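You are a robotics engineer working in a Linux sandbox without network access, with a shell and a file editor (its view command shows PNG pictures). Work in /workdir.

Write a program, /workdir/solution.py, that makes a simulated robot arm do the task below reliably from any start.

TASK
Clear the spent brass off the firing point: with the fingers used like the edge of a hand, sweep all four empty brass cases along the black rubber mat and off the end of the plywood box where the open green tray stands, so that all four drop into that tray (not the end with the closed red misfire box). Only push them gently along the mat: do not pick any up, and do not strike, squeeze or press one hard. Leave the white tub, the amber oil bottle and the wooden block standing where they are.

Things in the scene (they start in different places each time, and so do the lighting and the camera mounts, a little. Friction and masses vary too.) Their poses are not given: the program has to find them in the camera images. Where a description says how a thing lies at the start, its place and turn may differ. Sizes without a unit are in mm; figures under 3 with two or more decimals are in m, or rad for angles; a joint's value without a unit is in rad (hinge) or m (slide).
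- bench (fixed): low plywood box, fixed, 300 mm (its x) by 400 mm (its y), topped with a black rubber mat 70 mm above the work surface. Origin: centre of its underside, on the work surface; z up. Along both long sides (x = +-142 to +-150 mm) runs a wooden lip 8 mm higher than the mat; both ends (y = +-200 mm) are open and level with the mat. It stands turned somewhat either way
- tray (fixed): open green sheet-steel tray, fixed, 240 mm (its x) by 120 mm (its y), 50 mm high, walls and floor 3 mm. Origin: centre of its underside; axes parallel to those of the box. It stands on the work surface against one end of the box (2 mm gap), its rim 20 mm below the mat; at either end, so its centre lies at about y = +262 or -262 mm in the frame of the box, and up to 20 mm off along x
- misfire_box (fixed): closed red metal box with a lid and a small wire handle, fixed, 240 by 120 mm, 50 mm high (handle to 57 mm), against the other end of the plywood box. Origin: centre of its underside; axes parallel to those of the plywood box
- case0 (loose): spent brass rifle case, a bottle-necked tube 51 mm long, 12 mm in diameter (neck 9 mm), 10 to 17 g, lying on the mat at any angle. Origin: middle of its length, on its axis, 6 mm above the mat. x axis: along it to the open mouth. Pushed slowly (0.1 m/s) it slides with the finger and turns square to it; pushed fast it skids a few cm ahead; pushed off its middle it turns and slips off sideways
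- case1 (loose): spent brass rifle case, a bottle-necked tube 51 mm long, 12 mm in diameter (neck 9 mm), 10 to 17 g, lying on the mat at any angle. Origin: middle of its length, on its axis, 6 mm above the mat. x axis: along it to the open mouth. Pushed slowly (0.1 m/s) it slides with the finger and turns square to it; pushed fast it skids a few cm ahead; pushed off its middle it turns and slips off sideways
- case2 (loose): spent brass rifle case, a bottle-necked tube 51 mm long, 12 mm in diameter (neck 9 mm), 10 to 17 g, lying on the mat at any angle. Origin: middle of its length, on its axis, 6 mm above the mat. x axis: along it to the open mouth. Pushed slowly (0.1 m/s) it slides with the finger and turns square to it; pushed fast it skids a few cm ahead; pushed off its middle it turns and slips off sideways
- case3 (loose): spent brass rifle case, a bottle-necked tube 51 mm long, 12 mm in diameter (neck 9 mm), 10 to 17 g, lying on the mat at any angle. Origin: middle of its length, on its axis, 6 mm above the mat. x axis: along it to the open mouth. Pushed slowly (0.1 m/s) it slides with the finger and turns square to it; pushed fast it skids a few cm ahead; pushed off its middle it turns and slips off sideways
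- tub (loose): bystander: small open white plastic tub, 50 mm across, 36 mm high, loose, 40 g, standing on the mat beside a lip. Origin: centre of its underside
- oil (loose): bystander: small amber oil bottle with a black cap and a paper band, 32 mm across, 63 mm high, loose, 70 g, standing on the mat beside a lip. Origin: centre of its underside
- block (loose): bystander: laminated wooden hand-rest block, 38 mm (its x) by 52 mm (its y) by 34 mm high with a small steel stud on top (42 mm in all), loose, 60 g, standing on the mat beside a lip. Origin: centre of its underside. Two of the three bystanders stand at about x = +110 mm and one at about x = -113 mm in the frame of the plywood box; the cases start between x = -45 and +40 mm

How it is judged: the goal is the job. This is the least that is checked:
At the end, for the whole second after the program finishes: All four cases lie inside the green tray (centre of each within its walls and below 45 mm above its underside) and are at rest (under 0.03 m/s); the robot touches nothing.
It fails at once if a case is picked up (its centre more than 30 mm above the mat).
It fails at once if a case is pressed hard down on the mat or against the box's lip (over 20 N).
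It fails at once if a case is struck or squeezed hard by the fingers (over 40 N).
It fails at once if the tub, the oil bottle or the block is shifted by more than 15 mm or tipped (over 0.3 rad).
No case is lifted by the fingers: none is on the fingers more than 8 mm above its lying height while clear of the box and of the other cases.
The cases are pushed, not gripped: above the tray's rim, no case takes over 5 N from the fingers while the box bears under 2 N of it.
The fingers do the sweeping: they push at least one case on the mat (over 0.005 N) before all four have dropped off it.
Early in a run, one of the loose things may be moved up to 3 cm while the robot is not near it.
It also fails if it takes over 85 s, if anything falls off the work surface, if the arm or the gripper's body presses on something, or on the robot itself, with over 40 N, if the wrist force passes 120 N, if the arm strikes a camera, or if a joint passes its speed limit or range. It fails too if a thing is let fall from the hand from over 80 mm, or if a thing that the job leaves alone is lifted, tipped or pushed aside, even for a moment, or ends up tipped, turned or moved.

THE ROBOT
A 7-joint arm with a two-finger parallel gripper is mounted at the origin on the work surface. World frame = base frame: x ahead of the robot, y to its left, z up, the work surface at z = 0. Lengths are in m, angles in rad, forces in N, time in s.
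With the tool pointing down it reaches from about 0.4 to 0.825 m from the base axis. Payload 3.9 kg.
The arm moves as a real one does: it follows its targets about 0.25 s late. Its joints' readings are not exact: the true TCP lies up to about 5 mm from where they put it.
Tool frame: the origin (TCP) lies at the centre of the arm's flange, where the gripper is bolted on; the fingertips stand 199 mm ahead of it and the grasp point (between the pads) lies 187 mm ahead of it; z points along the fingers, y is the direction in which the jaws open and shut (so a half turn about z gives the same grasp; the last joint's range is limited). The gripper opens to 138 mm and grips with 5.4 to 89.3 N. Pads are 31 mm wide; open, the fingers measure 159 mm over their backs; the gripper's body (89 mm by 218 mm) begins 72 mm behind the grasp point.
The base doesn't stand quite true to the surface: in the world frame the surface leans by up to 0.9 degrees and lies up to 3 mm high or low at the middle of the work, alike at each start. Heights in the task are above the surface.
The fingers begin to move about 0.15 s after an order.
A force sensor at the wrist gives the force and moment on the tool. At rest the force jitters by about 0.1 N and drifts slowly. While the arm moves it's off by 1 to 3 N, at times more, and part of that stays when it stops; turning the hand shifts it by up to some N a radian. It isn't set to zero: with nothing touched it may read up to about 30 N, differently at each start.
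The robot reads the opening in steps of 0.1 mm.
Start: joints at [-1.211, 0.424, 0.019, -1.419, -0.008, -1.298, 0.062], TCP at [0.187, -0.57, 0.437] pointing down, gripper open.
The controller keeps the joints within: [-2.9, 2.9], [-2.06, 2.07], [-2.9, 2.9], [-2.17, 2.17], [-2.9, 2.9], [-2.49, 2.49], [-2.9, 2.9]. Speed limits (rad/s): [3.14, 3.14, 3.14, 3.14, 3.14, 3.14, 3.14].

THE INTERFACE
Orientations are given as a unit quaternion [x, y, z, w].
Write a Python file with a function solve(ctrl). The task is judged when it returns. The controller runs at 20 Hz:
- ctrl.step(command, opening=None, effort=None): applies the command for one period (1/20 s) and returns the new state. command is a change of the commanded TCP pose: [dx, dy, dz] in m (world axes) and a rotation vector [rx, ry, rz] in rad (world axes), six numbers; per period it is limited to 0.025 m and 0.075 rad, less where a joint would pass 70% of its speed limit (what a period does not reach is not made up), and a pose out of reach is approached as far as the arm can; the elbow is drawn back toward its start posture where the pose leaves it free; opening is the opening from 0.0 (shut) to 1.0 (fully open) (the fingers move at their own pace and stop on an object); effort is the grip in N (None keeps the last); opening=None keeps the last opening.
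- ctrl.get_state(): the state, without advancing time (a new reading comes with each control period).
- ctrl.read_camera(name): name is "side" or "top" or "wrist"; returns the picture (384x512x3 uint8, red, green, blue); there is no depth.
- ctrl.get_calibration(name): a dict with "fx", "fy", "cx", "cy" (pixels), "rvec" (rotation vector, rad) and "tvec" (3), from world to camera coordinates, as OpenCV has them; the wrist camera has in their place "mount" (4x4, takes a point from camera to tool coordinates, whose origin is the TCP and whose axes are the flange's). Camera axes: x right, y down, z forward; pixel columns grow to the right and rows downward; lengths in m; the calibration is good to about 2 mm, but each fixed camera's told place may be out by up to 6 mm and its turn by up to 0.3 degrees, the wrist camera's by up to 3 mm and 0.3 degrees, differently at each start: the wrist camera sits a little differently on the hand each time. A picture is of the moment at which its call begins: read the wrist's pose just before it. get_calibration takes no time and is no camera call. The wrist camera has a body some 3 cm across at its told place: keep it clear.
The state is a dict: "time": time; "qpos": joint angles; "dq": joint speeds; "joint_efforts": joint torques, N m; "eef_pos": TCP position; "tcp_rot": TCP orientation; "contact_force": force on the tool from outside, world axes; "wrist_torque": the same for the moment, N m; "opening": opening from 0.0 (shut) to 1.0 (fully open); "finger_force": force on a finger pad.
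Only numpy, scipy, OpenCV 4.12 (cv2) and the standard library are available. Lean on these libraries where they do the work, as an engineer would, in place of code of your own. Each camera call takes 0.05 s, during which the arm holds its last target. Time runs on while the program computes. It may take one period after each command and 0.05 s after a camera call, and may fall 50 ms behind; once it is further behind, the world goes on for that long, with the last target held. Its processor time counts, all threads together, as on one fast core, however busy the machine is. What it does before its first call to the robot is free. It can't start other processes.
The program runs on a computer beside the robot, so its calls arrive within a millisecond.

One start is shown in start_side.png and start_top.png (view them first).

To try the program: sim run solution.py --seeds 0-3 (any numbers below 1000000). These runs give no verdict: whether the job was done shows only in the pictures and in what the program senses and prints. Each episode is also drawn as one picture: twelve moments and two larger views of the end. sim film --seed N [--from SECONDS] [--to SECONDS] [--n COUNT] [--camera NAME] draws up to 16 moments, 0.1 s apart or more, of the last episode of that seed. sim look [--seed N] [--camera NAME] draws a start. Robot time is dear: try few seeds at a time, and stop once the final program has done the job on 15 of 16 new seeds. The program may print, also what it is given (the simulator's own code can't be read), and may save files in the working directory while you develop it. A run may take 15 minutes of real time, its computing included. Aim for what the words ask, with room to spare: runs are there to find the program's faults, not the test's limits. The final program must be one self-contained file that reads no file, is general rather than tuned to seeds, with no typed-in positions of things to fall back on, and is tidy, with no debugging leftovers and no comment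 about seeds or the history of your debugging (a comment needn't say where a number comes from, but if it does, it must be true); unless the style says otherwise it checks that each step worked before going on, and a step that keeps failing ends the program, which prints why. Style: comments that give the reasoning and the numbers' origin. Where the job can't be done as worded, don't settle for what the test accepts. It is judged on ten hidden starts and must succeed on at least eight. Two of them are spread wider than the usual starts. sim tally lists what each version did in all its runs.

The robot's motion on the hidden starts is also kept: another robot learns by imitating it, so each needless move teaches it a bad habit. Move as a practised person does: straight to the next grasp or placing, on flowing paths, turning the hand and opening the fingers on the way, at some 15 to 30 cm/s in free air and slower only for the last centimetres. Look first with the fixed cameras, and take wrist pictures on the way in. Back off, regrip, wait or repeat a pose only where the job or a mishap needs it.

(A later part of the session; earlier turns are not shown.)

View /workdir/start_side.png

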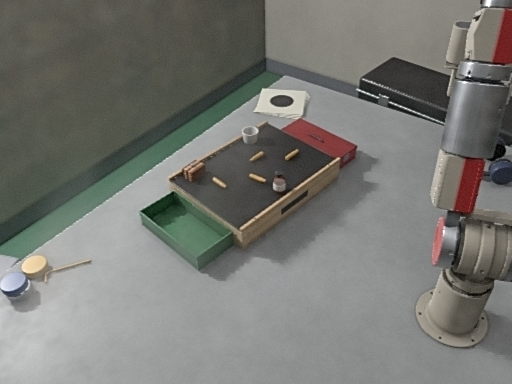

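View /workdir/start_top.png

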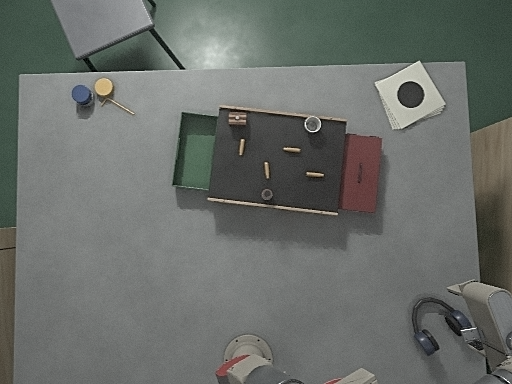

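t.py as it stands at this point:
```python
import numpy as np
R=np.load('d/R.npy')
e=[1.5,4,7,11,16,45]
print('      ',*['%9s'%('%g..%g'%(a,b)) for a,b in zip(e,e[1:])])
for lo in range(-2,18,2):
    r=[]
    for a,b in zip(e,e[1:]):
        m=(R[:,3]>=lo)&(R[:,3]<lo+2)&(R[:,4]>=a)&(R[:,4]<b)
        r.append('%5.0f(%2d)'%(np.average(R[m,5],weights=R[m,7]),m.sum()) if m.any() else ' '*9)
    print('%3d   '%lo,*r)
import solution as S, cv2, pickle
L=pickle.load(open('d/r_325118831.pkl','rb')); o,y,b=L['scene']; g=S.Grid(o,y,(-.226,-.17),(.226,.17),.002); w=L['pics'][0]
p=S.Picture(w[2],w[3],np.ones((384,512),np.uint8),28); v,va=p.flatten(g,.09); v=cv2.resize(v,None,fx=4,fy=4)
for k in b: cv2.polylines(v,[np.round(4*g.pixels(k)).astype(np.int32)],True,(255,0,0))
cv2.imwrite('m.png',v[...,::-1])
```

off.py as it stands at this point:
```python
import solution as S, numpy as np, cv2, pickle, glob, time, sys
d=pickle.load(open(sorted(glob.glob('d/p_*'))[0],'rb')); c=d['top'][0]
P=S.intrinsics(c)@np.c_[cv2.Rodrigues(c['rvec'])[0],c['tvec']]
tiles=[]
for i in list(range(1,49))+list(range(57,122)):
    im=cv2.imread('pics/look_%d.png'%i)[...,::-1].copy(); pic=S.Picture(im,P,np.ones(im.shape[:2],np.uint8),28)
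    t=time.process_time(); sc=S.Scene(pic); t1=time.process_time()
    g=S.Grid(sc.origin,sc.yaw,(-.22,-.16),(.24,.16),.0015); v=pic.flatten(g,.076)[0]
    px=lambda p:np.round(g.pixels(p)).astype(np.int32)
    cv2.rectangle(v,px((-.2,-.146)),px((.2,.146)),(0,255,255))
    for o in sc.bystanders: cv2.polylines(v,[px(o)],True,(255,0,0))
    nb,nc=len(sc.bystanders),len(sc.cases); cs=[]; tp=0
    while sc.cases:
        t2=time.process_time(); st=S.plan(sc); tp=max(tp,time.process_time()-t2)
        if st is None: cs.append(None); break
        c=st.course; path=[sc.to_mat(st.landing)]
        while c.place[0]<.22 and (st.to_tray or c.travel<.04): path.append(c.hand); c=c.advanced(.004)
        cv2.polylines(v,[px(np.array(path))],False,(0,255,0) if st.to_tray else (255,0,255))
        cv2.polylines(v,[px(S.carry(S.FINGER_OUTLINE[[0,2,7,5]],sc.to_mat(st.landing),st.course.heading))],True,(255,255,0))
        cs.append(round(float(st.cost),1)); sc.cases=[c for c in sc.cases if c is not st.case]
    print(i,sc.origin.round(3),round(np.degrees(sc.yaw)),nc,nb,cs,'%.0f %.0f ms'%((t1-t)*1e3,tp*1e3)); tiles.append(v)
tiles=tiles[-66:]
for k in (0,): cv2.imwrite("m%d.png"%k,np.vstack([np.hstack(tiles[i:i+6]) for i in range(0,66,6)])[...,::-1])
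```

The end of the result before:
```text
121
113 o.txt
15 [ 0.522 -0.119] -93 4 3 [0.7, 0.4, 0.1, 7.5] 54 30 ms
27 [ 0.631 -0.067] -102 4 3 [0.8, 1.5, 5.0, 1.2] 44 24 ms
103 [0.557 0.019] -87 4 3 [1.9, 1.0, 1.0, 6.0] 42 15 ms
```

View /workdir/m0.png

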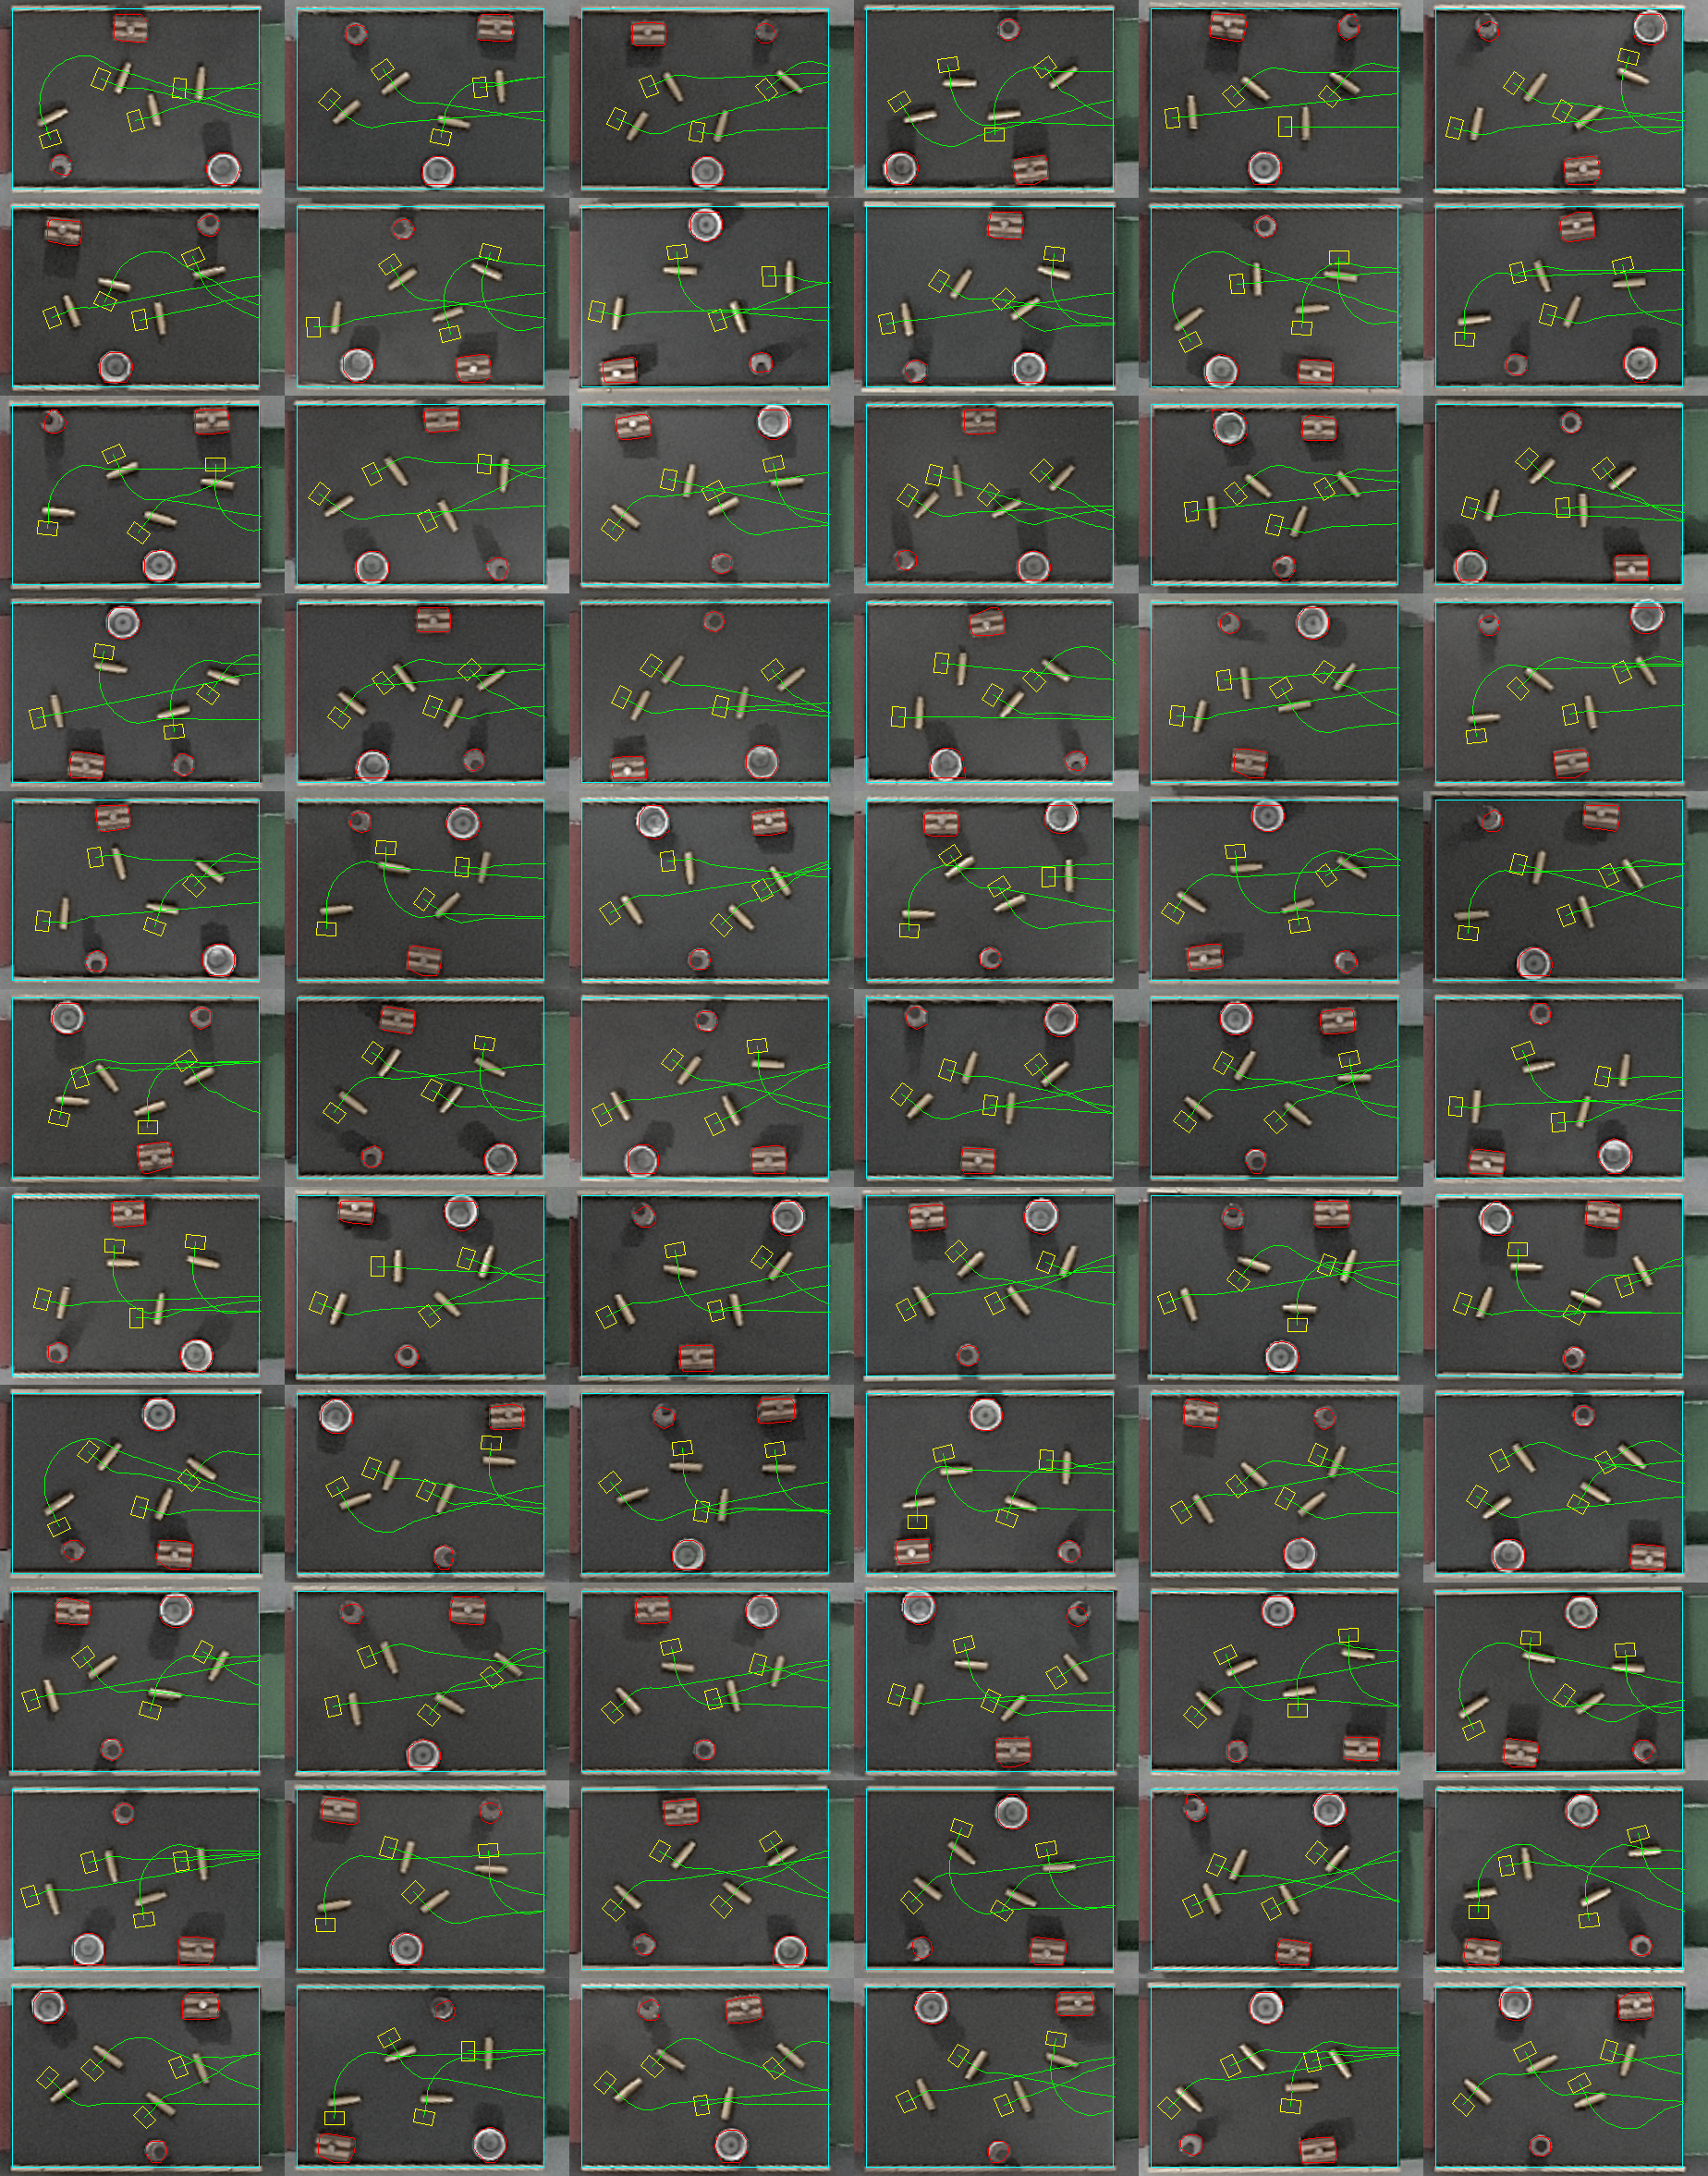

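```bash
cd /workdir; cat > t.py <<'E'
import solution as S, numpy as np, cv2, pickle, glob, copy, time
d=pickle.load(open(sorted(glob.glob('d/p_*'))[0],'rb')); c=d['top'][0]
P=S.intrinsics(c)@np.c_[cv2.Rodrigues(c['rvec'])[0],c['tvec']]; rng=np.random.default_rng(0); n=nud=bad=0; tmax=0; fo=[]
for i in list(range(1,49))+list(range(57,122)):
    im=cv2.imread('pics/look_%d.png'%i)[...,::-1].copy(); pic=S.Picture(im,P,np.ones(im.shape[:2],np.uint8),28); sc=S.Scene(pic); C=sc.cases
    for k in range(4):
        sc.cases=copy.deepcopy(C); q=sc.cases[k]; q.centre=q.centre+.03*S.unit(rng.uniform(0,6.28))
        if S.case_distance(sc,[o for o in sc.cases if o is not q],sc.to_mat(q.spine(9))).min()<.007 or sc.clearance(sc.to_mat(q.spine(9))).min()<.007: continue
        n+=1; u=0
        while sc.cases:
            t=time.process_time(); st=S.plan(sc); tmax=max(tmax,time.process_time()-t)
            if st is None or u>4: bad+=1; print(i,k,u,[(sc.to_mat(o.centre).round(3),round(S.wrap(o.yaw-sc.yaw,np.pi),2)) for o in sc.cases]); break
            if st.to_tray: sc.cases=[o for o in sc.cases if o is not st.case]
            else: st.case.centre=st.case.centre+.04*S.unit(st.course.heading+sc.yaw); u+=1
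        nud+=u>0
    if i<13:
        b=sc.bystanders[i%3].mean(0); p=P@np.r_[sc.to_world(b),.09,1]; x,y=(p[:2]/p[2]).round().astype(int); im2=im.copy()
        patch=im[y-10:y+11,x-11:x+12].copy(); im2[y-10:y+11,x-11:x+12]=np.median(pic.flatten(sc.grid(sc.origin),.07)[0],axis=(0,1)); s=7 if b[1]*sc.axes[0,1]>0 else -7
        im2[y-10+s:y+11+s,x-11+5:x+12+5]=patch; sc.follow_bystanders(S.Picture(im2,P,pic.usable,28)); fo.append(round(1e3*np.linalg.norm(sc.bystanders[i%3].mean(0)-b)))
print(n,nud,bad,tmax,fo)
E
python3 t.py | grep -v moved; cat solution.py; awk 'length>100' solution.py
```

```text
445 24 0 0.0561910180000007 [25, 26, 27, 26, 26, 27, 26, 27, 27, 25, 27, 27]
"""Sweep four spent cases off a rubber mat into the green tray.

The fingers stay shut, and the flat back of one of them is the "edge of the hand".
A case stays on that face only while it lies along it, so each case gets one stroke:
the hand comes down beside the case, parallel to it, and pushes it along a curve that
swings it round towards the tray. The case nearest the tray goes first, which leaves
the way clear for the next.

The top camera finds the box and what stands on it. The wrist camera places each case
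on the way in and keeps the finger behind it during the stroke. One touch on the first
way down gives the height of the mat.

Frames: "world" is the base frame as the joint readings give it. The "mat" frame has
its origin at the middle of the mat, its first axis towards the tray and its second
across the mat. A "heading" is a pushing direction in the mat frame (0: to the tray).
"""
from dataclasses import astuple, dataclass, replace

import cv2
import numpy as np
from scipy import ndimage, optimize
from scipy.spatial.transform import Rotation

cv2.setNumThreads(1)    # all threads' processor time counts, so more would gain nothing

# Sizes from the task description (m).
MAT_Z, LIP_Z, TRAY_FLOOR_Z = 0.070, 0.078, 0.003
MAT_END, MAT_SIDE, LIP_MIDDLE = 0.200, 0.142, 0.146
TRAY_MIDDLE, TRAY_HALF_DEPTH, TRAY_HALF_WIDTH, TRAY_OFFSET = 0.262, 0.060, 0.120, 0.020
CASE_COUNT, CASE_HALF, CASE_RADIUS, NECK_RADIUS = 4, 0.0255, 0.006, 0.0045
BYSTANDER_COUNT = 3
BOTTLE_RADIUS, BOTTLE_HEIGHT = 0.016, 0.063     # the thinnest and tallest bystander
FINGER_LENGTH = 0.199
FACE_HALF = 0.0155      # half the width of a finger
FACE_OFFSET = 0.0105    # centre of the shut fingers to a finger's back: (159 - 138) / 2 mm
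START_TCP = np.array([0.187, -0.570, 0.437])
REACH = (0.39, 0.815)   # stated: about 0.4 to 0.825 m; tried at the mat's height: in to 0.365
PERIOD = 0.05
TIME_LIMIT = 85.0

# The surface's lean (dz/dx, dz/dy), which is alike at each start, from a plane fitted to
# fingertip touches across the mat. It is worth about 1 mm over a stroke.
LEAN = np.array([0.0058, -0.0031])
# A case rests on its 40 mm body, not its neck, so it drags behind the middle of its length.
HEFT_OFFSET = 0.005

# Motion (m, s, rad).
LAG = 0.25
TRAVEL_SPEED, TRAVEL_ACCEL = 0.28, 0.6
TURN_SPEED, TURN_ACCEL = 1.25, 4.0      # the controller allows 1.5 rad/s
PUSH_SPEED = 0.09       # a case stays with the finger at 0.1 m/s and skids ahead if faster
MEET_SPEED = 0.05       # at which the finger first meets the case
PUSH_ACCEL = 0.15
FEEL_SPEED = 0.012      # the arm's lag then carries it 3 mm on; it yields at some 7 N/mm
# Fingertips over the mat. The arm holds a height to about 3 mm, so this keeps them off the
# rubber, on which they would stick and jump, and no higher than about the cases' axis.
SWEEP_HEIGHT = 0.0038
# After a descent the arm dips 4 mm further for half a second, so it is stopped short at first.
LANDING_EXTRA = 0.003
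CLEAR_HEIGHT = 0.022    # passes over a 12 mm case
RETURN_HEIGHT = 0.045
OVER_HEIGHT = BOTTLE_HEIGHT + 0.025
MAT_DOUBT = 0.011       # of the untouched mat's height: joint readings 5, surface 3, lean 3 mm
TOUCH_FORCE = 3.0       # N; moving slowly, the reading wanders by about 1 N
JAM_FORCE = 12.0        # N; a case slides with under 0.2 N and must never take 20 N


class Failure(Exception):
    """The job cannot be carried on; the message says why."""


def unit(angle):
    return np.stack([np.cos(angle), np.sin(angle)], axis=-1)


def wrap(angle, period=2 * np.pi):
    return (angle + period / 2) % period - period / 2


def beyond(value, dead_band):
    return value - np.clip(value, -dead_band, dead_band)


def limited(vector, length):
    norm = np.linalg.norm(vector)
    return vector if norm <= length else vector * (length / norm)


# --------------------------------------------------------------------------- pictures

@dataclass
class Grid:
    """A level rectangle of square cells. Columns run along its first axis."""
    origin: np.ndarray
    yaw: float
    low: tuple
    high: tuple
    cell: float

    @property
    def shape(self):
        columns, rows = np.round(np.subtract(self.high, self.low) / self.cell).astype(int) + 1
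        return rows, columns

    @property
    def axes(self):
        return np.column_stack([unit(self.yaw), unit(self.yaw + np.pi / 2)])

    def local(self, pixels):
        return np.asarray(pixels) * self.cell + self.low

    def pixels(self, local):
        return (np.asarray(local) - self.low) / self.cell

    def world(self, pixels):
        return self.origin + self.local(pixels) @ self.axes.T


@dataclass
class Picture:
    image: np.ndarray
    projection: np.ndarray      # 3x4, world to pixels
    usable: np.ndarray          # 1 where the picture shows the scene, 0 where the hand
    brass_saturation: int       # the least that counts as brass in this camera

    def flatten(self, grid, z):
        """The view from straight above of the plane at height z, and where it is valid."""
        plane = np.zeros((4, 3))
        plane[:2, :2] = grid.axes * grid.cell
        plane[:, 2] = *grid.world((0, 0)), z, 1
        warp, size = self.projection @ plane, grid.shape[::-1]
        view = cv2.warpPerspective(self.image, warp, size, borderMode=cv2.BORDER_REPLICATE,
                                   flags=cv2.WARP_INVERSE_MAP | cv2.INTER_LINEAR)
        valid = cv2.warpPerspective(self.usable, warp, size,
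                                    flags=cv2.WARP_INVERSE_MAP | cv2.INTER_NEAREST)
        return view, valid > 0


def intrinsics(calibration):
    return np.array([[calibration["fx"], 0, calibration["cx"]],
                     [0, calibration["fy"], calibration["cy"]], [0, 0, 1]])


def finger_pixels(calibration, points):
    """Where points given in the tool frame fall in the wrist picture."""
    projection = intrinsics(calibration) @ np.linalg.inv(calibration["mount"])[:3]
    pixels = np.column_stack([points, np.ones(len(points))]) @ projection.T
    return pixels[:, :2] / pixels[:, 2:]


def beside_hand(calibration, shape):
    """Mask of the wrist picture without the shut fingers and the gripper's body."""
    root = FINGER_LENGTH - 0.084        # where the body begins
    slack = 0.002                       # for what is left of the error in the camera's place
    corners = np.round(finger_pixels(calibration, [
        (sx * (FACE_HALF + slack), sy * (FACE_OFFSET + slack), z)
        for sx in (1, -1) for sy in (1, -1) for z in (root, FINGER_LENGTH)])).astype(np.int32)
    mask = np.ones(shape, np.uint8)
    cv2.fillConvexPoly(mask, cv2.convexHull(corners), 0)
    mask[corners[0, 1]:] = 0            # the fingers' slides and the body fill the rest
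    return mask


def remount(told, images):
    """The wrist calibration, shifted so that the fingertips are where the pictures show them.

    The told place may put a case 4 mm wrong along the finger's face, which is much of the
    margin in a turn. The fingertips' near edge is the edge that all the pictures share.
    """
    (left, row), (right, _), (_, row_1mm) = finger_pixels(told, [
        (FACE_HALF, -FACE_OFFSET, FINGER_LENGTH), (FACE_HALF, FACE_OFFSET, FINGER_LENGTH),
        (FACE_HALF - 0.001, FACE_OFFSET, FINGER_LENGTH)])
    first = round(row) - 8              # 8 pixels are 5 mm
    window = np.s_[first:first + 17, round(left):round(right)]
    edges = [np.abs(cv2.Sobel(image[window], cv2.CV_32F, 0, 1)).sum(axis=2) for image in images]
    seen_row = first + np.argmax(np.median(edges, axis=0).mean(axis=1))
    mount = np.array(told["mount"])
    mount[0, 3] += 0.001 * (seen_row - row) / (row_1mm - row)
    return {**told, "mount": mount}


def disc(diameter, grid):
    size = int(diameter / grid.cell) | 1
    return cv2.getStructuringElement(cv2.MORPH_ELLIPSE, (size, size))


def ridges(channel, grid):
    """By how much things under 25 mm wide, such as a case or a lip, exceed their surroundings."""
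    size = int(0.025 / grid.cell) | 1
    return cv2.morphologyEx(channel, cv2.MORPH_TOPHAT, np.ones((size, size), np.uint8))


def yellow_mask(picture, view):
    hsv = cv2.cvtColor(cv2.blur(view, (3, 3)), cv2.COLOR_RGB2HSV)
    return cv2.inRange(hsv, (8, picture.brass_saturation, 40), (30, 255, 255)) > 0


def brass_mask(picture, view, grid):
    """The cameras blur colour more than brightness, so colour only selects, and the outline
    comes from the red channel."""
    ridge = ridges(view[..., 0], grid) * yellow_mask(picture, view)
    return (ridge > 25) & (ridge > 0.35 * cv2.dilate(ridge, disc(0.013, grid)))


@dataclass
class Case:
    centre: np.ndarray      # world
    yaw: float              # world, from base to mouth (only the wrist camera tells which)
    seen_at: float = -1.0   # time of the wrist picture it comes from, if any
    shown: float = 1.0      # share of it that the picture showed

    @property
    def heft(self):
        """The point behind which a push moves the case without turning it."""
        return self.centre - HEFT_OFFSET * unit(self.yaw)

    def spine(self, count):
        return self.centre + np.linspace(-CASE_HALF, CASE_HALF, count)[:, None] * unit(self.yaw)


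def fit_case(points):
    """The case whose outline these points (m) fill, or None if they are the wrong shape."""
    middle = points.mean(axis=0)
    variances, directions = np.linalg.eigh(np.cov(points.T))
    thickness, length = np.sqrt(12 * variances)     # of an evenly filled rectangle
    if not (0.038 < length < 0.062 and thickness < 0.019):
        return None
    axis = directions[:, 1]
    along = (points - middle) @ axis
    low, high = np.percentile(along, (1, 99))
    # The neck is the end with less brass in its last 11 mm.
    to_mouth = axis if np.sum(along > high - 0.011) < np.sum(along < low + 0.011) else -axis
    return Case(middle + axis * (low + high) / 2, np.arctan2(to_mouth[1], to_mouth[0]))


def split_rods(points):
    """Share out the points (m) of a blob of touching cases, one 51 x 12 mm rod at a time."""
    rod_points = []
    angles = np.arange(0, np.pi, np.pi / 18)
    while len(rod_points) < CASE_COUNT and len(points) > 0:
        centres = points[::max(1, len(points) // 80)]
        offsets = (points[None] - centres[:, None]).astype(np.float32)
        inside = ((np.abs(offsets @ unit(angles).T.astype(np.float32)) < CASE_HALF + 0.001)
                  & (np.abs(offsets @ unit(angles + np.pi / 2).T.astype(np.float32))
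                     < CASE_RADIUS))
        counts = inside.sum(axis=1)
        centre, angle = np.unravel_index(counts.argmax(), counts.shape)
        if rod_points and counts.max() < 0.5 * len(rod_points[0]):
            break
        rod_points.append(points[inside[centre, :, angle]])
        points = points[~inside[centre, :, angle]]
    return rod_points


def find_cases(view, brass, valid, grid):
    """The cases that lie wholly inside the valid part of a flattened view, and not in the tray."""
    count, labels, stats, _ = cv2.connectedComponentsWithStats(brass.astype(np.uint8))
    inner = cv2.erode(valid.astype(np.uint8), np.ones((3, 3), np.uint8))
    case_area = 4 * CASE_HALF * CASE_RADIUS / grid.cell ** 2
    cases = []
    for label in range(1, count):
        area = stats[label, cv2.CC_STAT_AREA]
        # Longer than two cases end to end, it is an edge of the plywood.
        extent = stats[label, [cv2.CC_STAT_WIDTH, cv2.CC_STAT_HEIGHT]].max() * grid.cell
        if not 0.45 * case_area < area < 5 * case_area or extent > 4.4 * CASE_HALF:
            continue
        blob = labels == label
        red, green, blue = view[blob].mean(axis=0)
        # Hue, in sixths of the circle: brass is about 0.6, the wooden block about 0.4.
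        if not inner[blob].all() or green - blue < 0.48 * (red - blue):
            continue
        around = view[(cv2.dilate(blob.astype(np.uint8), disc(0.014, grid)) > 0) & ~blob]
        if np.mean(around[:, 1] > 1.15 * around[:, 0]) > 0.4:       # on a green ground
            continue
        points = grid.world(np.argwhere(blob)[:, ::-1])
        cases += map(fit_case, split_rods(points) if area > 1.5 * case_area else [points])
    return [case for case in cases if case is not None]


def match_case(picture, z, centre, yaws, play):
    """The best fit of a case's outline within play of centre, or None if none fits.

    Unlike find_cases this copes with a case that the fingers half hide, as hidden cells
    count neither for nor against.
    """
    reach, cell = 0.028, 0.001
    grid = Grid(centre, 0.0, np.full(2, -reach - play), np.full(2, reach + play), cell)
    view, valid = picture.flatten(grid, z + CASE_RADIUS)
    evidence = ((2 * brass_mask(picture, view, grid) - 1) * valid).astype(np.float32)
    size = round(reach / cell)
    offsets = np.dstack(np.mgrid[-size:size + 1, -size:size + 1][::-1]) * cell
    best = (0.0,)
    for yaw in yaws:
        along, across = offsets @ unit(yaw), offsets @ unit(yaw + np.pi / 2)
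        radius = np.interp(along, (0.012, 0.016), (CASE_RADIUS, NECK_RADIUS))      # the shoulder
        outside = np.maximum(np.abs(across) - radius, np.abs(along) - CASE_HALF)
        shape = np.clip(0.5 - outside / cell, 0, 1).astype(np.float32)
        _, score, _, corner = cv2.minMaxLoc(cv2.matchTemplate(evidence, shape, cv2.TM_CCORR))
        if score > best[0]:
            best = score, corner, yaw, shape
    if len(best) == 1:
        return None
    score, (column, row), yaw, shape = best
    shown = np.sum(shape * valid[row:row + len(shape), column:column + len(shape)])
    if score < max(0.5 * shown, 40):        # three quarters of what shows, and 40 mm2, is brass
        return None
    return Case(grid.world((column + size, row + size)), yaw, shown=shown / shape.sum())


def find_box(top):
    """Centre of the mat and the direction of the tray, from the two wooden lips."""
    grid = Grid(np.array([0.6, 0.0]), 0.0, (-0.5, -0.5), (0.5, 0.5), 0.004)    # all in reach
    view, valid = top.flatten(grid, LIP_Z)
    # A lip is a line both brighter and warmer than what lies beside it, in any tint of light.
    warmth = cv2.addWeighted(view[..., 0], 1, view[..., 2], -1, 100)
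    wood = (np.minimum(ridges(view[..., 0], grid) / 50, 1)
            * np.clip((ridges(warmth, grid) - 3.0) / 10, 0, 1) * valid)
    wood = cv2.GaussianBlur(wood.astype(np.float32), (0, 0), 1.0)
    middle = tuple(grid.pixels((0, 0)))
    half_gap = round(LIP_MIDDLE / grid.cell)
    best = (0.0,)
    for degrees in np.arange(-46, 47, 2.0):
        turn = cv2.getRotationMatrix2D(middle, float(degrees), 1)
        lines = cv2.blur(cv2.warpAffine(wood, turn, grid.shape[::-1]),
                         (1, round(2 * MAT_END / grid.cell) + 1), borderType=cv2.BORDER_CONSTANT)
        _, score, _, (column, row) = cv2.minMaxLoc(
            np.minimum(lines[:, :-2 * half_gap], lines[:, 2 * half_gap:]))
        if score > best[0]:
            pixel = cv2.invertAffineTransform(turn) @ (column + half_gap, row, 1)
< truncated lines 331-867 >
...None else CLEAR_HEIGHT + 0.006
        if (confirmed and remaining < 0.004 and arm.target[2] < mat + lowest + 0.008
                and np.linalg.norm(arm.astray[:2]) < max(stroke.gap - 0.003, 0.006)):
            return stroke
        waited = waited + arm.dt if distance < 0.02 else 0.0
        if waited > 3 and not confirmed:
            print("the wrist camera finds no case where one was expected")
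            scene.cases = [case for case in scene.cases if case is not stroke.case]
            stroke, waited = plan(scene), 0.0
            continue
        if arm.time > min(began + 12, TIME_LIMIT - 10):
            raise Failure("the hand does not settle on a place to land")

        far = far and arm.target[2] > mat + RETURN_HEIGHT + 0.02
        height = min(lowest + 0.7 * remaining, arm.target[2] - mat if far else RETURN_HEIGHT)
        if not confirmed and waited > 1:
            height = OVER_HEIGHT        # from higher up the fingers hide less
        # Stay above the bystanders until the rest of the way is clear of them. The planner
        # has already passed the landing place itself.
        way = scene.to_mat(np.linspace(arm.target[:2], landing, 40))
        room = scene.bystander_distance(way)
        speed = TRAVEL_SPEED
        blocked = room < min(0.034, room[-1] - 0.003)
        if blocked.any():
            height = max(height, OVER_HEIGHT)
            if arm.target[2] < mat + OVER_HEIGHT - 0.012:
                speed = min(speed, 2.5 * distance * np.argmax(blocked) / len(way))
        arm.glide(np.r_[around_base(arm.target[:2], landing), mat + height], yaw, speed)

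        # A picture every fourth period, but none until the last case has dropped out of the
        # way and the fingers, which take 0.8 s, are shut. The first is for the bystanders.
        if (distance < 0.35 and (remaining > 0.012 or not confirmed)
                and arm.time > max(looked_at + 0.17, began + 0.2, 0.7)):
            looked_at = arm.time
            if top_due:
                scene.follow_bystanders(arm.look("top"))
            else:
                scene.update(arm.look("wrist"), arm.tip[:2], looked_at)
            top_due = False
            stroke = plan(scene, stroke)
    if scene.cases:
        raise Failure("the fingers cannot get behind any case without touching something")
    return None


def around_base(here, goal):
    """The goal, or a point to aim for meanwhile if the straight way passes too near the base."""
    way = goal - here
    share = -here @ way / max(way @ way, 1e-9)
    nearest = here + share * way
    radius, wanted = np.linalg.norm(nearest), min(REACH[0] + 0.04, np.linalg.norm(goal))
    if not 0 < share < 1 or radius >= wanted:
        return goal
    return goal + nearest / radius * (wanted - radius) / share


def feel_mat(arm, scene, landing, yaw):
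    """Lower the fingers until they touch the mat, and note its height. False if they meet
    something too high to be the mat.

    The strokes must run within 3 mm of the right height, which neither the cameras nor the
    joint readings can give; a touch does.
    """
    forces = [arm.force[2]]
    while arm.tip[2] > MAT_Z - MAT_DOUBT - 0.003:
        above = max(arm.target[2] - MAT_Z - MAT_DOUBT, 0)
        slow = arm.tip[2] < MAT_Z + MAT_DOUBT
        arm.glide(np.r_[landing, 0.0], yaw, climb=FEEL_SPEED + 5 * above,
                  gain=arm.TOUCHING if slow else arm.FREE)
        forces.append(arm.force[2])
        # Measured against the recent past, as the sensor's zero shifts with every move.
        if forces[-1] - np.median(forces[-12:]) > (TOUCH_FORCE if slow else 2 * TOUCH_FORCE):
            if slow:
                scene.touch = arm.tip.copy()
            return slow
    raise Failure("the fingers feel no mat where it should be")


def land(arm, scene, stroke):
    """Bring the fingertips to sweeping height. False if something is in the way."""
    landing, yaw = stroke.landing, stroke.yaw
    free_force = arm.force[2]
    if scene.touch is None:
        if not feel_mat(arm, scene, landing, yaw):
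            return False
        # Come off the rubber at once, and right off it before moving along.
        arm.target = np.r_[arm.target[:2], scene.touch[2] + SWEEP_HEIGHT]
        touched_at = arm.time
        while arm.tip[2] < scene.touch[2] + 0.0004 and arm.time < touched_at + 1.5:
            arm.send(arm.target, yaw, arm.LOW if arm.time > touched_at + LAG else arm.TOUCHING)
        return arm.tip[2] >= scene.touch[2] + 0.0004
    sweep_z = scene.mat_height(landing) + SWEEP_HEIGHT + LANDING_EXTRA
    began = arm.time
    while arm.tip[2] > sweep_z + 0.004:
        arm.glide(np.r_[landing, sweep_z], yaw, climb=0.06)
        if arm.force[2] - free_force > 2 * TOUCH_FORCE or arm.time > began + 2:
            return False
    return True


def case_on_face(arm, scene, square, offset, skew):
    """How the pushed case lies, searched for near how it last lay; None if it is not there.

    Returns the offset of its heft to the left of the fingers' centre, and its skew to the face.
    """
    arm.read(arm.ctrl.get_state())
    tip, forward = arm.tip[:2], scene.yaw + arm.measured_yaw - scene.tool_yaw(0)
    left = unit(forward + np.pi / 2)
    yaw = forward + square + skew
    guess = tip + 0.024 * unit(forward) + offset * left + HEFT_OFFSET * unit(yaw)
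    case = match_case(arm.look("wrist"), scene.mat_height(tip), guess,
                      yaw + np.radians(np.arange(-18, 19, 3)), 0.022)
    return None if case is None else ((case.heft - tip) @ left, case.yaw - forward - square)


def trouble_ahead(scene, course, skew):
    """Why the next 3 cm of a stroke that has left its plan must not be made, or None."""
    for _ in range(5):
        ends = np.outer((-1, 1), (-np.sin(skew), np.cos(skew))) * CASE_HALF
        points = np.vstack([carry(FINGER_OUTLINE, course.hand, course.heading),
                            carry(ends, course.place, course.heading)])
        if scene.bystander_distance(points).min() < 0.005:
            return "the stroke was straying towards a bystander"
        # Further out, the middle of the case could be beyond the tray's side wall.
        if course.place[0] > MAT_END - 0.03 and abs(course.place[1]) > 0.088:
            return "the stroke was straying wide of the tray"
        course = course.advanced(0.0075)
    return None


def push(arm, scene, stroke):
    """Make the stroke, keeping the finger behind the case. Returns what went wrong, or None."""
    course = stroke.course.advanced(-stroke.gap)
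    extra_height = min(arm.target[2] - scene.mat_height(stroke.landing) - SWEEP_HEIGHT,
                       LANDING_EXTRA)
    forces = [arm.force]
    past = [(arm.time, *course.place, 0.0, course.travel)]      # with the sidestep so far
    began = looked_at = arm.time
    speed = sidestep = wanted_sidestep = 0.0
    offset, skew, drift = -float(course.bias), 0.0, 0.0
    misses = 0
    while course.place[0] < MAT_END + RUN_OUT if stroke.to_tray else course.travel < NUDGE_LENGTH:
        # Slower in a turn or with the case askew, as a correction takes 0.4 s to act: 3.5 cm/s
        # in a full turn, where the wrist then turns at 0.8 rad/s.
        curvature = abs(course.curvature)
        top_speed = PUSH_SPEED / (1 + min(curvature / 14 + 5 * abs(drift), 2))
        if course.travel < SEATING:
            top_speed = min(MEET_SPEED, top_speed + 1.5 * max(-course.travel, 0))
        speed += np.clip(top_speed - speed, -2 * PUSH_ACCEL * arm.dt, PUSH_ACCEL * arm.dt)
        step = speed * arm.dt
        course = course.advanced(step)
        # A case that lies askew rolls off sideways, and the finger goes with it.
        wanted_sidestep += drift * step
        aside = np.clip(wanted_sidestep - sidestep, -0.04 * arm.dt, 0.04 * arm.dt)
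        course.place = course.place + aside * unit(course.heading + np.pi / 2)
        sidestep += aside
        hand = scene.to_world(course.hand)
        height = SWEEP_HEIGHT + np.interp(arm.time - began, (0.2, 0.7), (extra_height, 0))
        arm.send(np.r_[hand, scene.mat_height(hand) + height],
                 stroke.yaw + course.heading - stroke.course.heading, arm.LOW)
        past.append((arm.time, *course.place, sidestep, course.travel))

        # Fingertips that are down on the rubber are not pressing on a case, and soon lift.
        forces.append(arm.force)
        brushing = arm.tip[2] < scene.mat_height(hand) + 0.001
        if np.linalg.norm(arm.force - np.median(forces[-20:], axis=0)) > JAM_FORCE * (1 + brushing):
            return "the fingers met resistance"

        # Watch more often in a turn, and not once the case is about to tip over the edge.
        if not (stroke.to_tray and course.travel > -0.004 and course.place[0] < MAT_END
                and arm.time > looked_at + (0.17 if curvature > 3 or abs(skew) > 0.07 else 0.32)):
            continue
        looked_at = arm.time
        arm.read(arm.ctrl.get_state())
        tip = scene.to_mat(arm.tip[:2])
        left = unit(arm.measured_yaw - scene.tool_yaw(0) + np.pi / 2)
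        seen = case_on_face(arm, scene, course.neck_side * np.pi / 2, offset, skew)
        lost = seen is None or abs(seen[0]) > FACE_HALF + 0.010 or abs(seen[1]) > 0.6
        misses = misses + 1 if lost else 0
        if misses == 2:
            return "the case slipped off the finger"
        if seen is None:
            continue
        # The picture shows the outcome of what was commanded one lag ago, so compare the case
        # with where the course had it then. The dead bands are the match's grain. A case askew
        # rides on the face's outer edge, which in a turn runs faster than its middle.
        offset, skew = seen
        times, *columns = np.array(past).T
        *place, old_sidestep, travel = (np.interp(looked_at - LAG, times, c) for c in columns)
        drift = 1.2 * np.tan(beyond(skew, 0.035)) if travel > SEATING else 0.0
        wanted_sidestep = (old_sidestep + beyond(offset + (tip - place) @ left, 0.0005)
                           + drift * (course.travel - travel))
        # Ease the turn for a case that lags it by over 8 degrees, until it has caught up.
        behind = -skew * np.sign(course.curvature) if travel > 3 * SEATING else 0.0
        course.radius = np.interp(behind, (0.14, 0.35), (float(stroke.course.radius), EASED_RADIUS))
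        if abs(sidestep) > 0.005 and (trouble := trouble_ahead(scene, course, skew)):
            return trouble
    return None


def rise(arm, scene, height):
    """Straight up from where the hand can stop, to this height over the mat."""
    place = arm.target[:2] + arm.velocity[:2] * 0.1
    arm.move(np.r_[place, scene.mat_height(place) + height], arm.yaw)


def search_mat(arm, scene):
    """Look for cases on the mat with all three cameras; the arm hides some from each."""
    for name in "top", "side":
        for case in scene.cases_from_afar(arm.look(name)):
            if all(np.linalg.norm(case.centre - known.centre) > 0.025 for known in scene.cases):
                scene.cases.append(case)
    scene.update(arm.look("wrist"), arm.tip[:2], arm.time)


def withdraw(arm, scene):
    """Up and away over the robot's side of the tray, so that the wrist camera sees into it."""
    yaw = scene.tool_yaw(0)
    place = scene.to_world(np.array([TRAY_MIDDLE - 0.01, 0])) - 0.075 * unit(yaw)
    place = limited(place, REACH[1])
    if scene.to_mat(arm.target[:2])[0] < MAT_END:
        rise(arm, scene, OVER_HEIGHT)
    arm.move(np.r_[place, scene.mat_height(place) + 0.11], yaw)


def inspect_tray(arm, scene):
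    """Wait until the brass in the tray lies still. Returns how many cases' worth is in view."""
    half = np.array([TRAY_HALF_DEPTH - 0.002, TRAY_HALF_WIDTH + TRAY_OFFSET])
    grid = Grid(scene.to_world(np.array([TRAY_MIDDLE, 0])), scene.yaw, -half, half, 0.0015)
    z = scene.mat_height(grid.origin) - MAT_Z + TRAY_FLOOR_Z + CASE_RADIUS
    could_be = None
    for _ in range(12):
        picture = arm.look("wrist")
        view, valid = picture.flatten(grid, z)
        brass = yellow_mask(picture, view) & valid
        if could_be is not None and np.sum(brass & ~could_be) < 12:
            break
        # Under 3 mm in a quarter of a second is well below 0.03 m/s.
        could_be = (cv2.dilate(brass.astype(np.uint8), disc(0.007, grid)) > 0) | ~valid
        for _ in range(4):
            arm.glide(arm.target, arm.yaw)
    # The blur of colour adds about 1 mm all round a case.
    return brass.sum() * grid.cell ** 2 / (4 * (CASE_HALF + 0.001) * (CASE_RADIUS + 0.001))


def clear_mat(arm):
    scene = Scene(arm.look("top"))
    print(f"found {len(scene.cases)} cases and {len(scene.bystanders)} bystanders")
    swept = setbacks = 0
    while True:
        if arm.time > TIME_LIMIT - 15:      # the longest stroke, its approach and the end
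            raise Failure("there is no time for another stroke")
        stroke = approach(arm, scene)
        if stroke is None:
            withdraw(arm, scene)
            in_tray = inspect_tray(arm, scene)
            # Cases lying on one another look like less, but three never look like 3.25.
            if in_tray > CASE_COUNT - 0.75:
                print(f"{arm.time:.1f} s: all four cases are in the tray")
                return
            search_mat(arm, scene)
            if not scene.cases and swept < CASE_COUNT:      # the arm itself may be hiding one
                arm.move(np.r_[scene.to_world(np.array([0.08, 0])), MAT_Z + 0.16], arm.yaw)
                search_mat(arm, scene)
            if not scene.cases:
                print(f"{arm.time:.1f} s: the mat is clear after {swept} sweeps; "
                      f"{in_tray:.1f} cases' worth of brass shows in the tray")
                return
            trouble = "a case is still on the mat"
        elif land(arm, scene, stroke):
            scene.cases = [case for case in scene.cases if case is not stroke.case]
            trouble = push(arm, scene, stroke)
            if trouble is None and stroke.to_tray:
                swept += 1
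                print(f"{arm.time:.1f} s: swept a case off the end")
                continue
        else:
            trouble = "something was in the way of the fingers"
        print(f"{arm.time:.1f} s: {trouble or 'nudged a case into the open'}")
        setbacks += 1
        if setbacks > 7:
            raise Failure("the strokes keep failing")
        if stroke is not None:
            rise(arm, scene, OVER_HEIGHT)
            search_mat(arm, scene)


def solve(ctrl):
    arm = Arm(ctrl)
    try:
        clear_mat(arm)
    except Failure as failure:
        print("stopped:", failure)
        arm.move(np.r_[arm.target[:2], max(arm.target[2], MAT_Z + OVER_HEIGHT)], arm.yaw)
                if np.linalg.norm(shift) < 0.018 and abs(wrap(case.yaw - landmark.yaw, np.pi)) < 0.2:
        self.told_wrist, self.first_wrist_images, self.wrist_mask = self.calibration["wrist"], [], None
```

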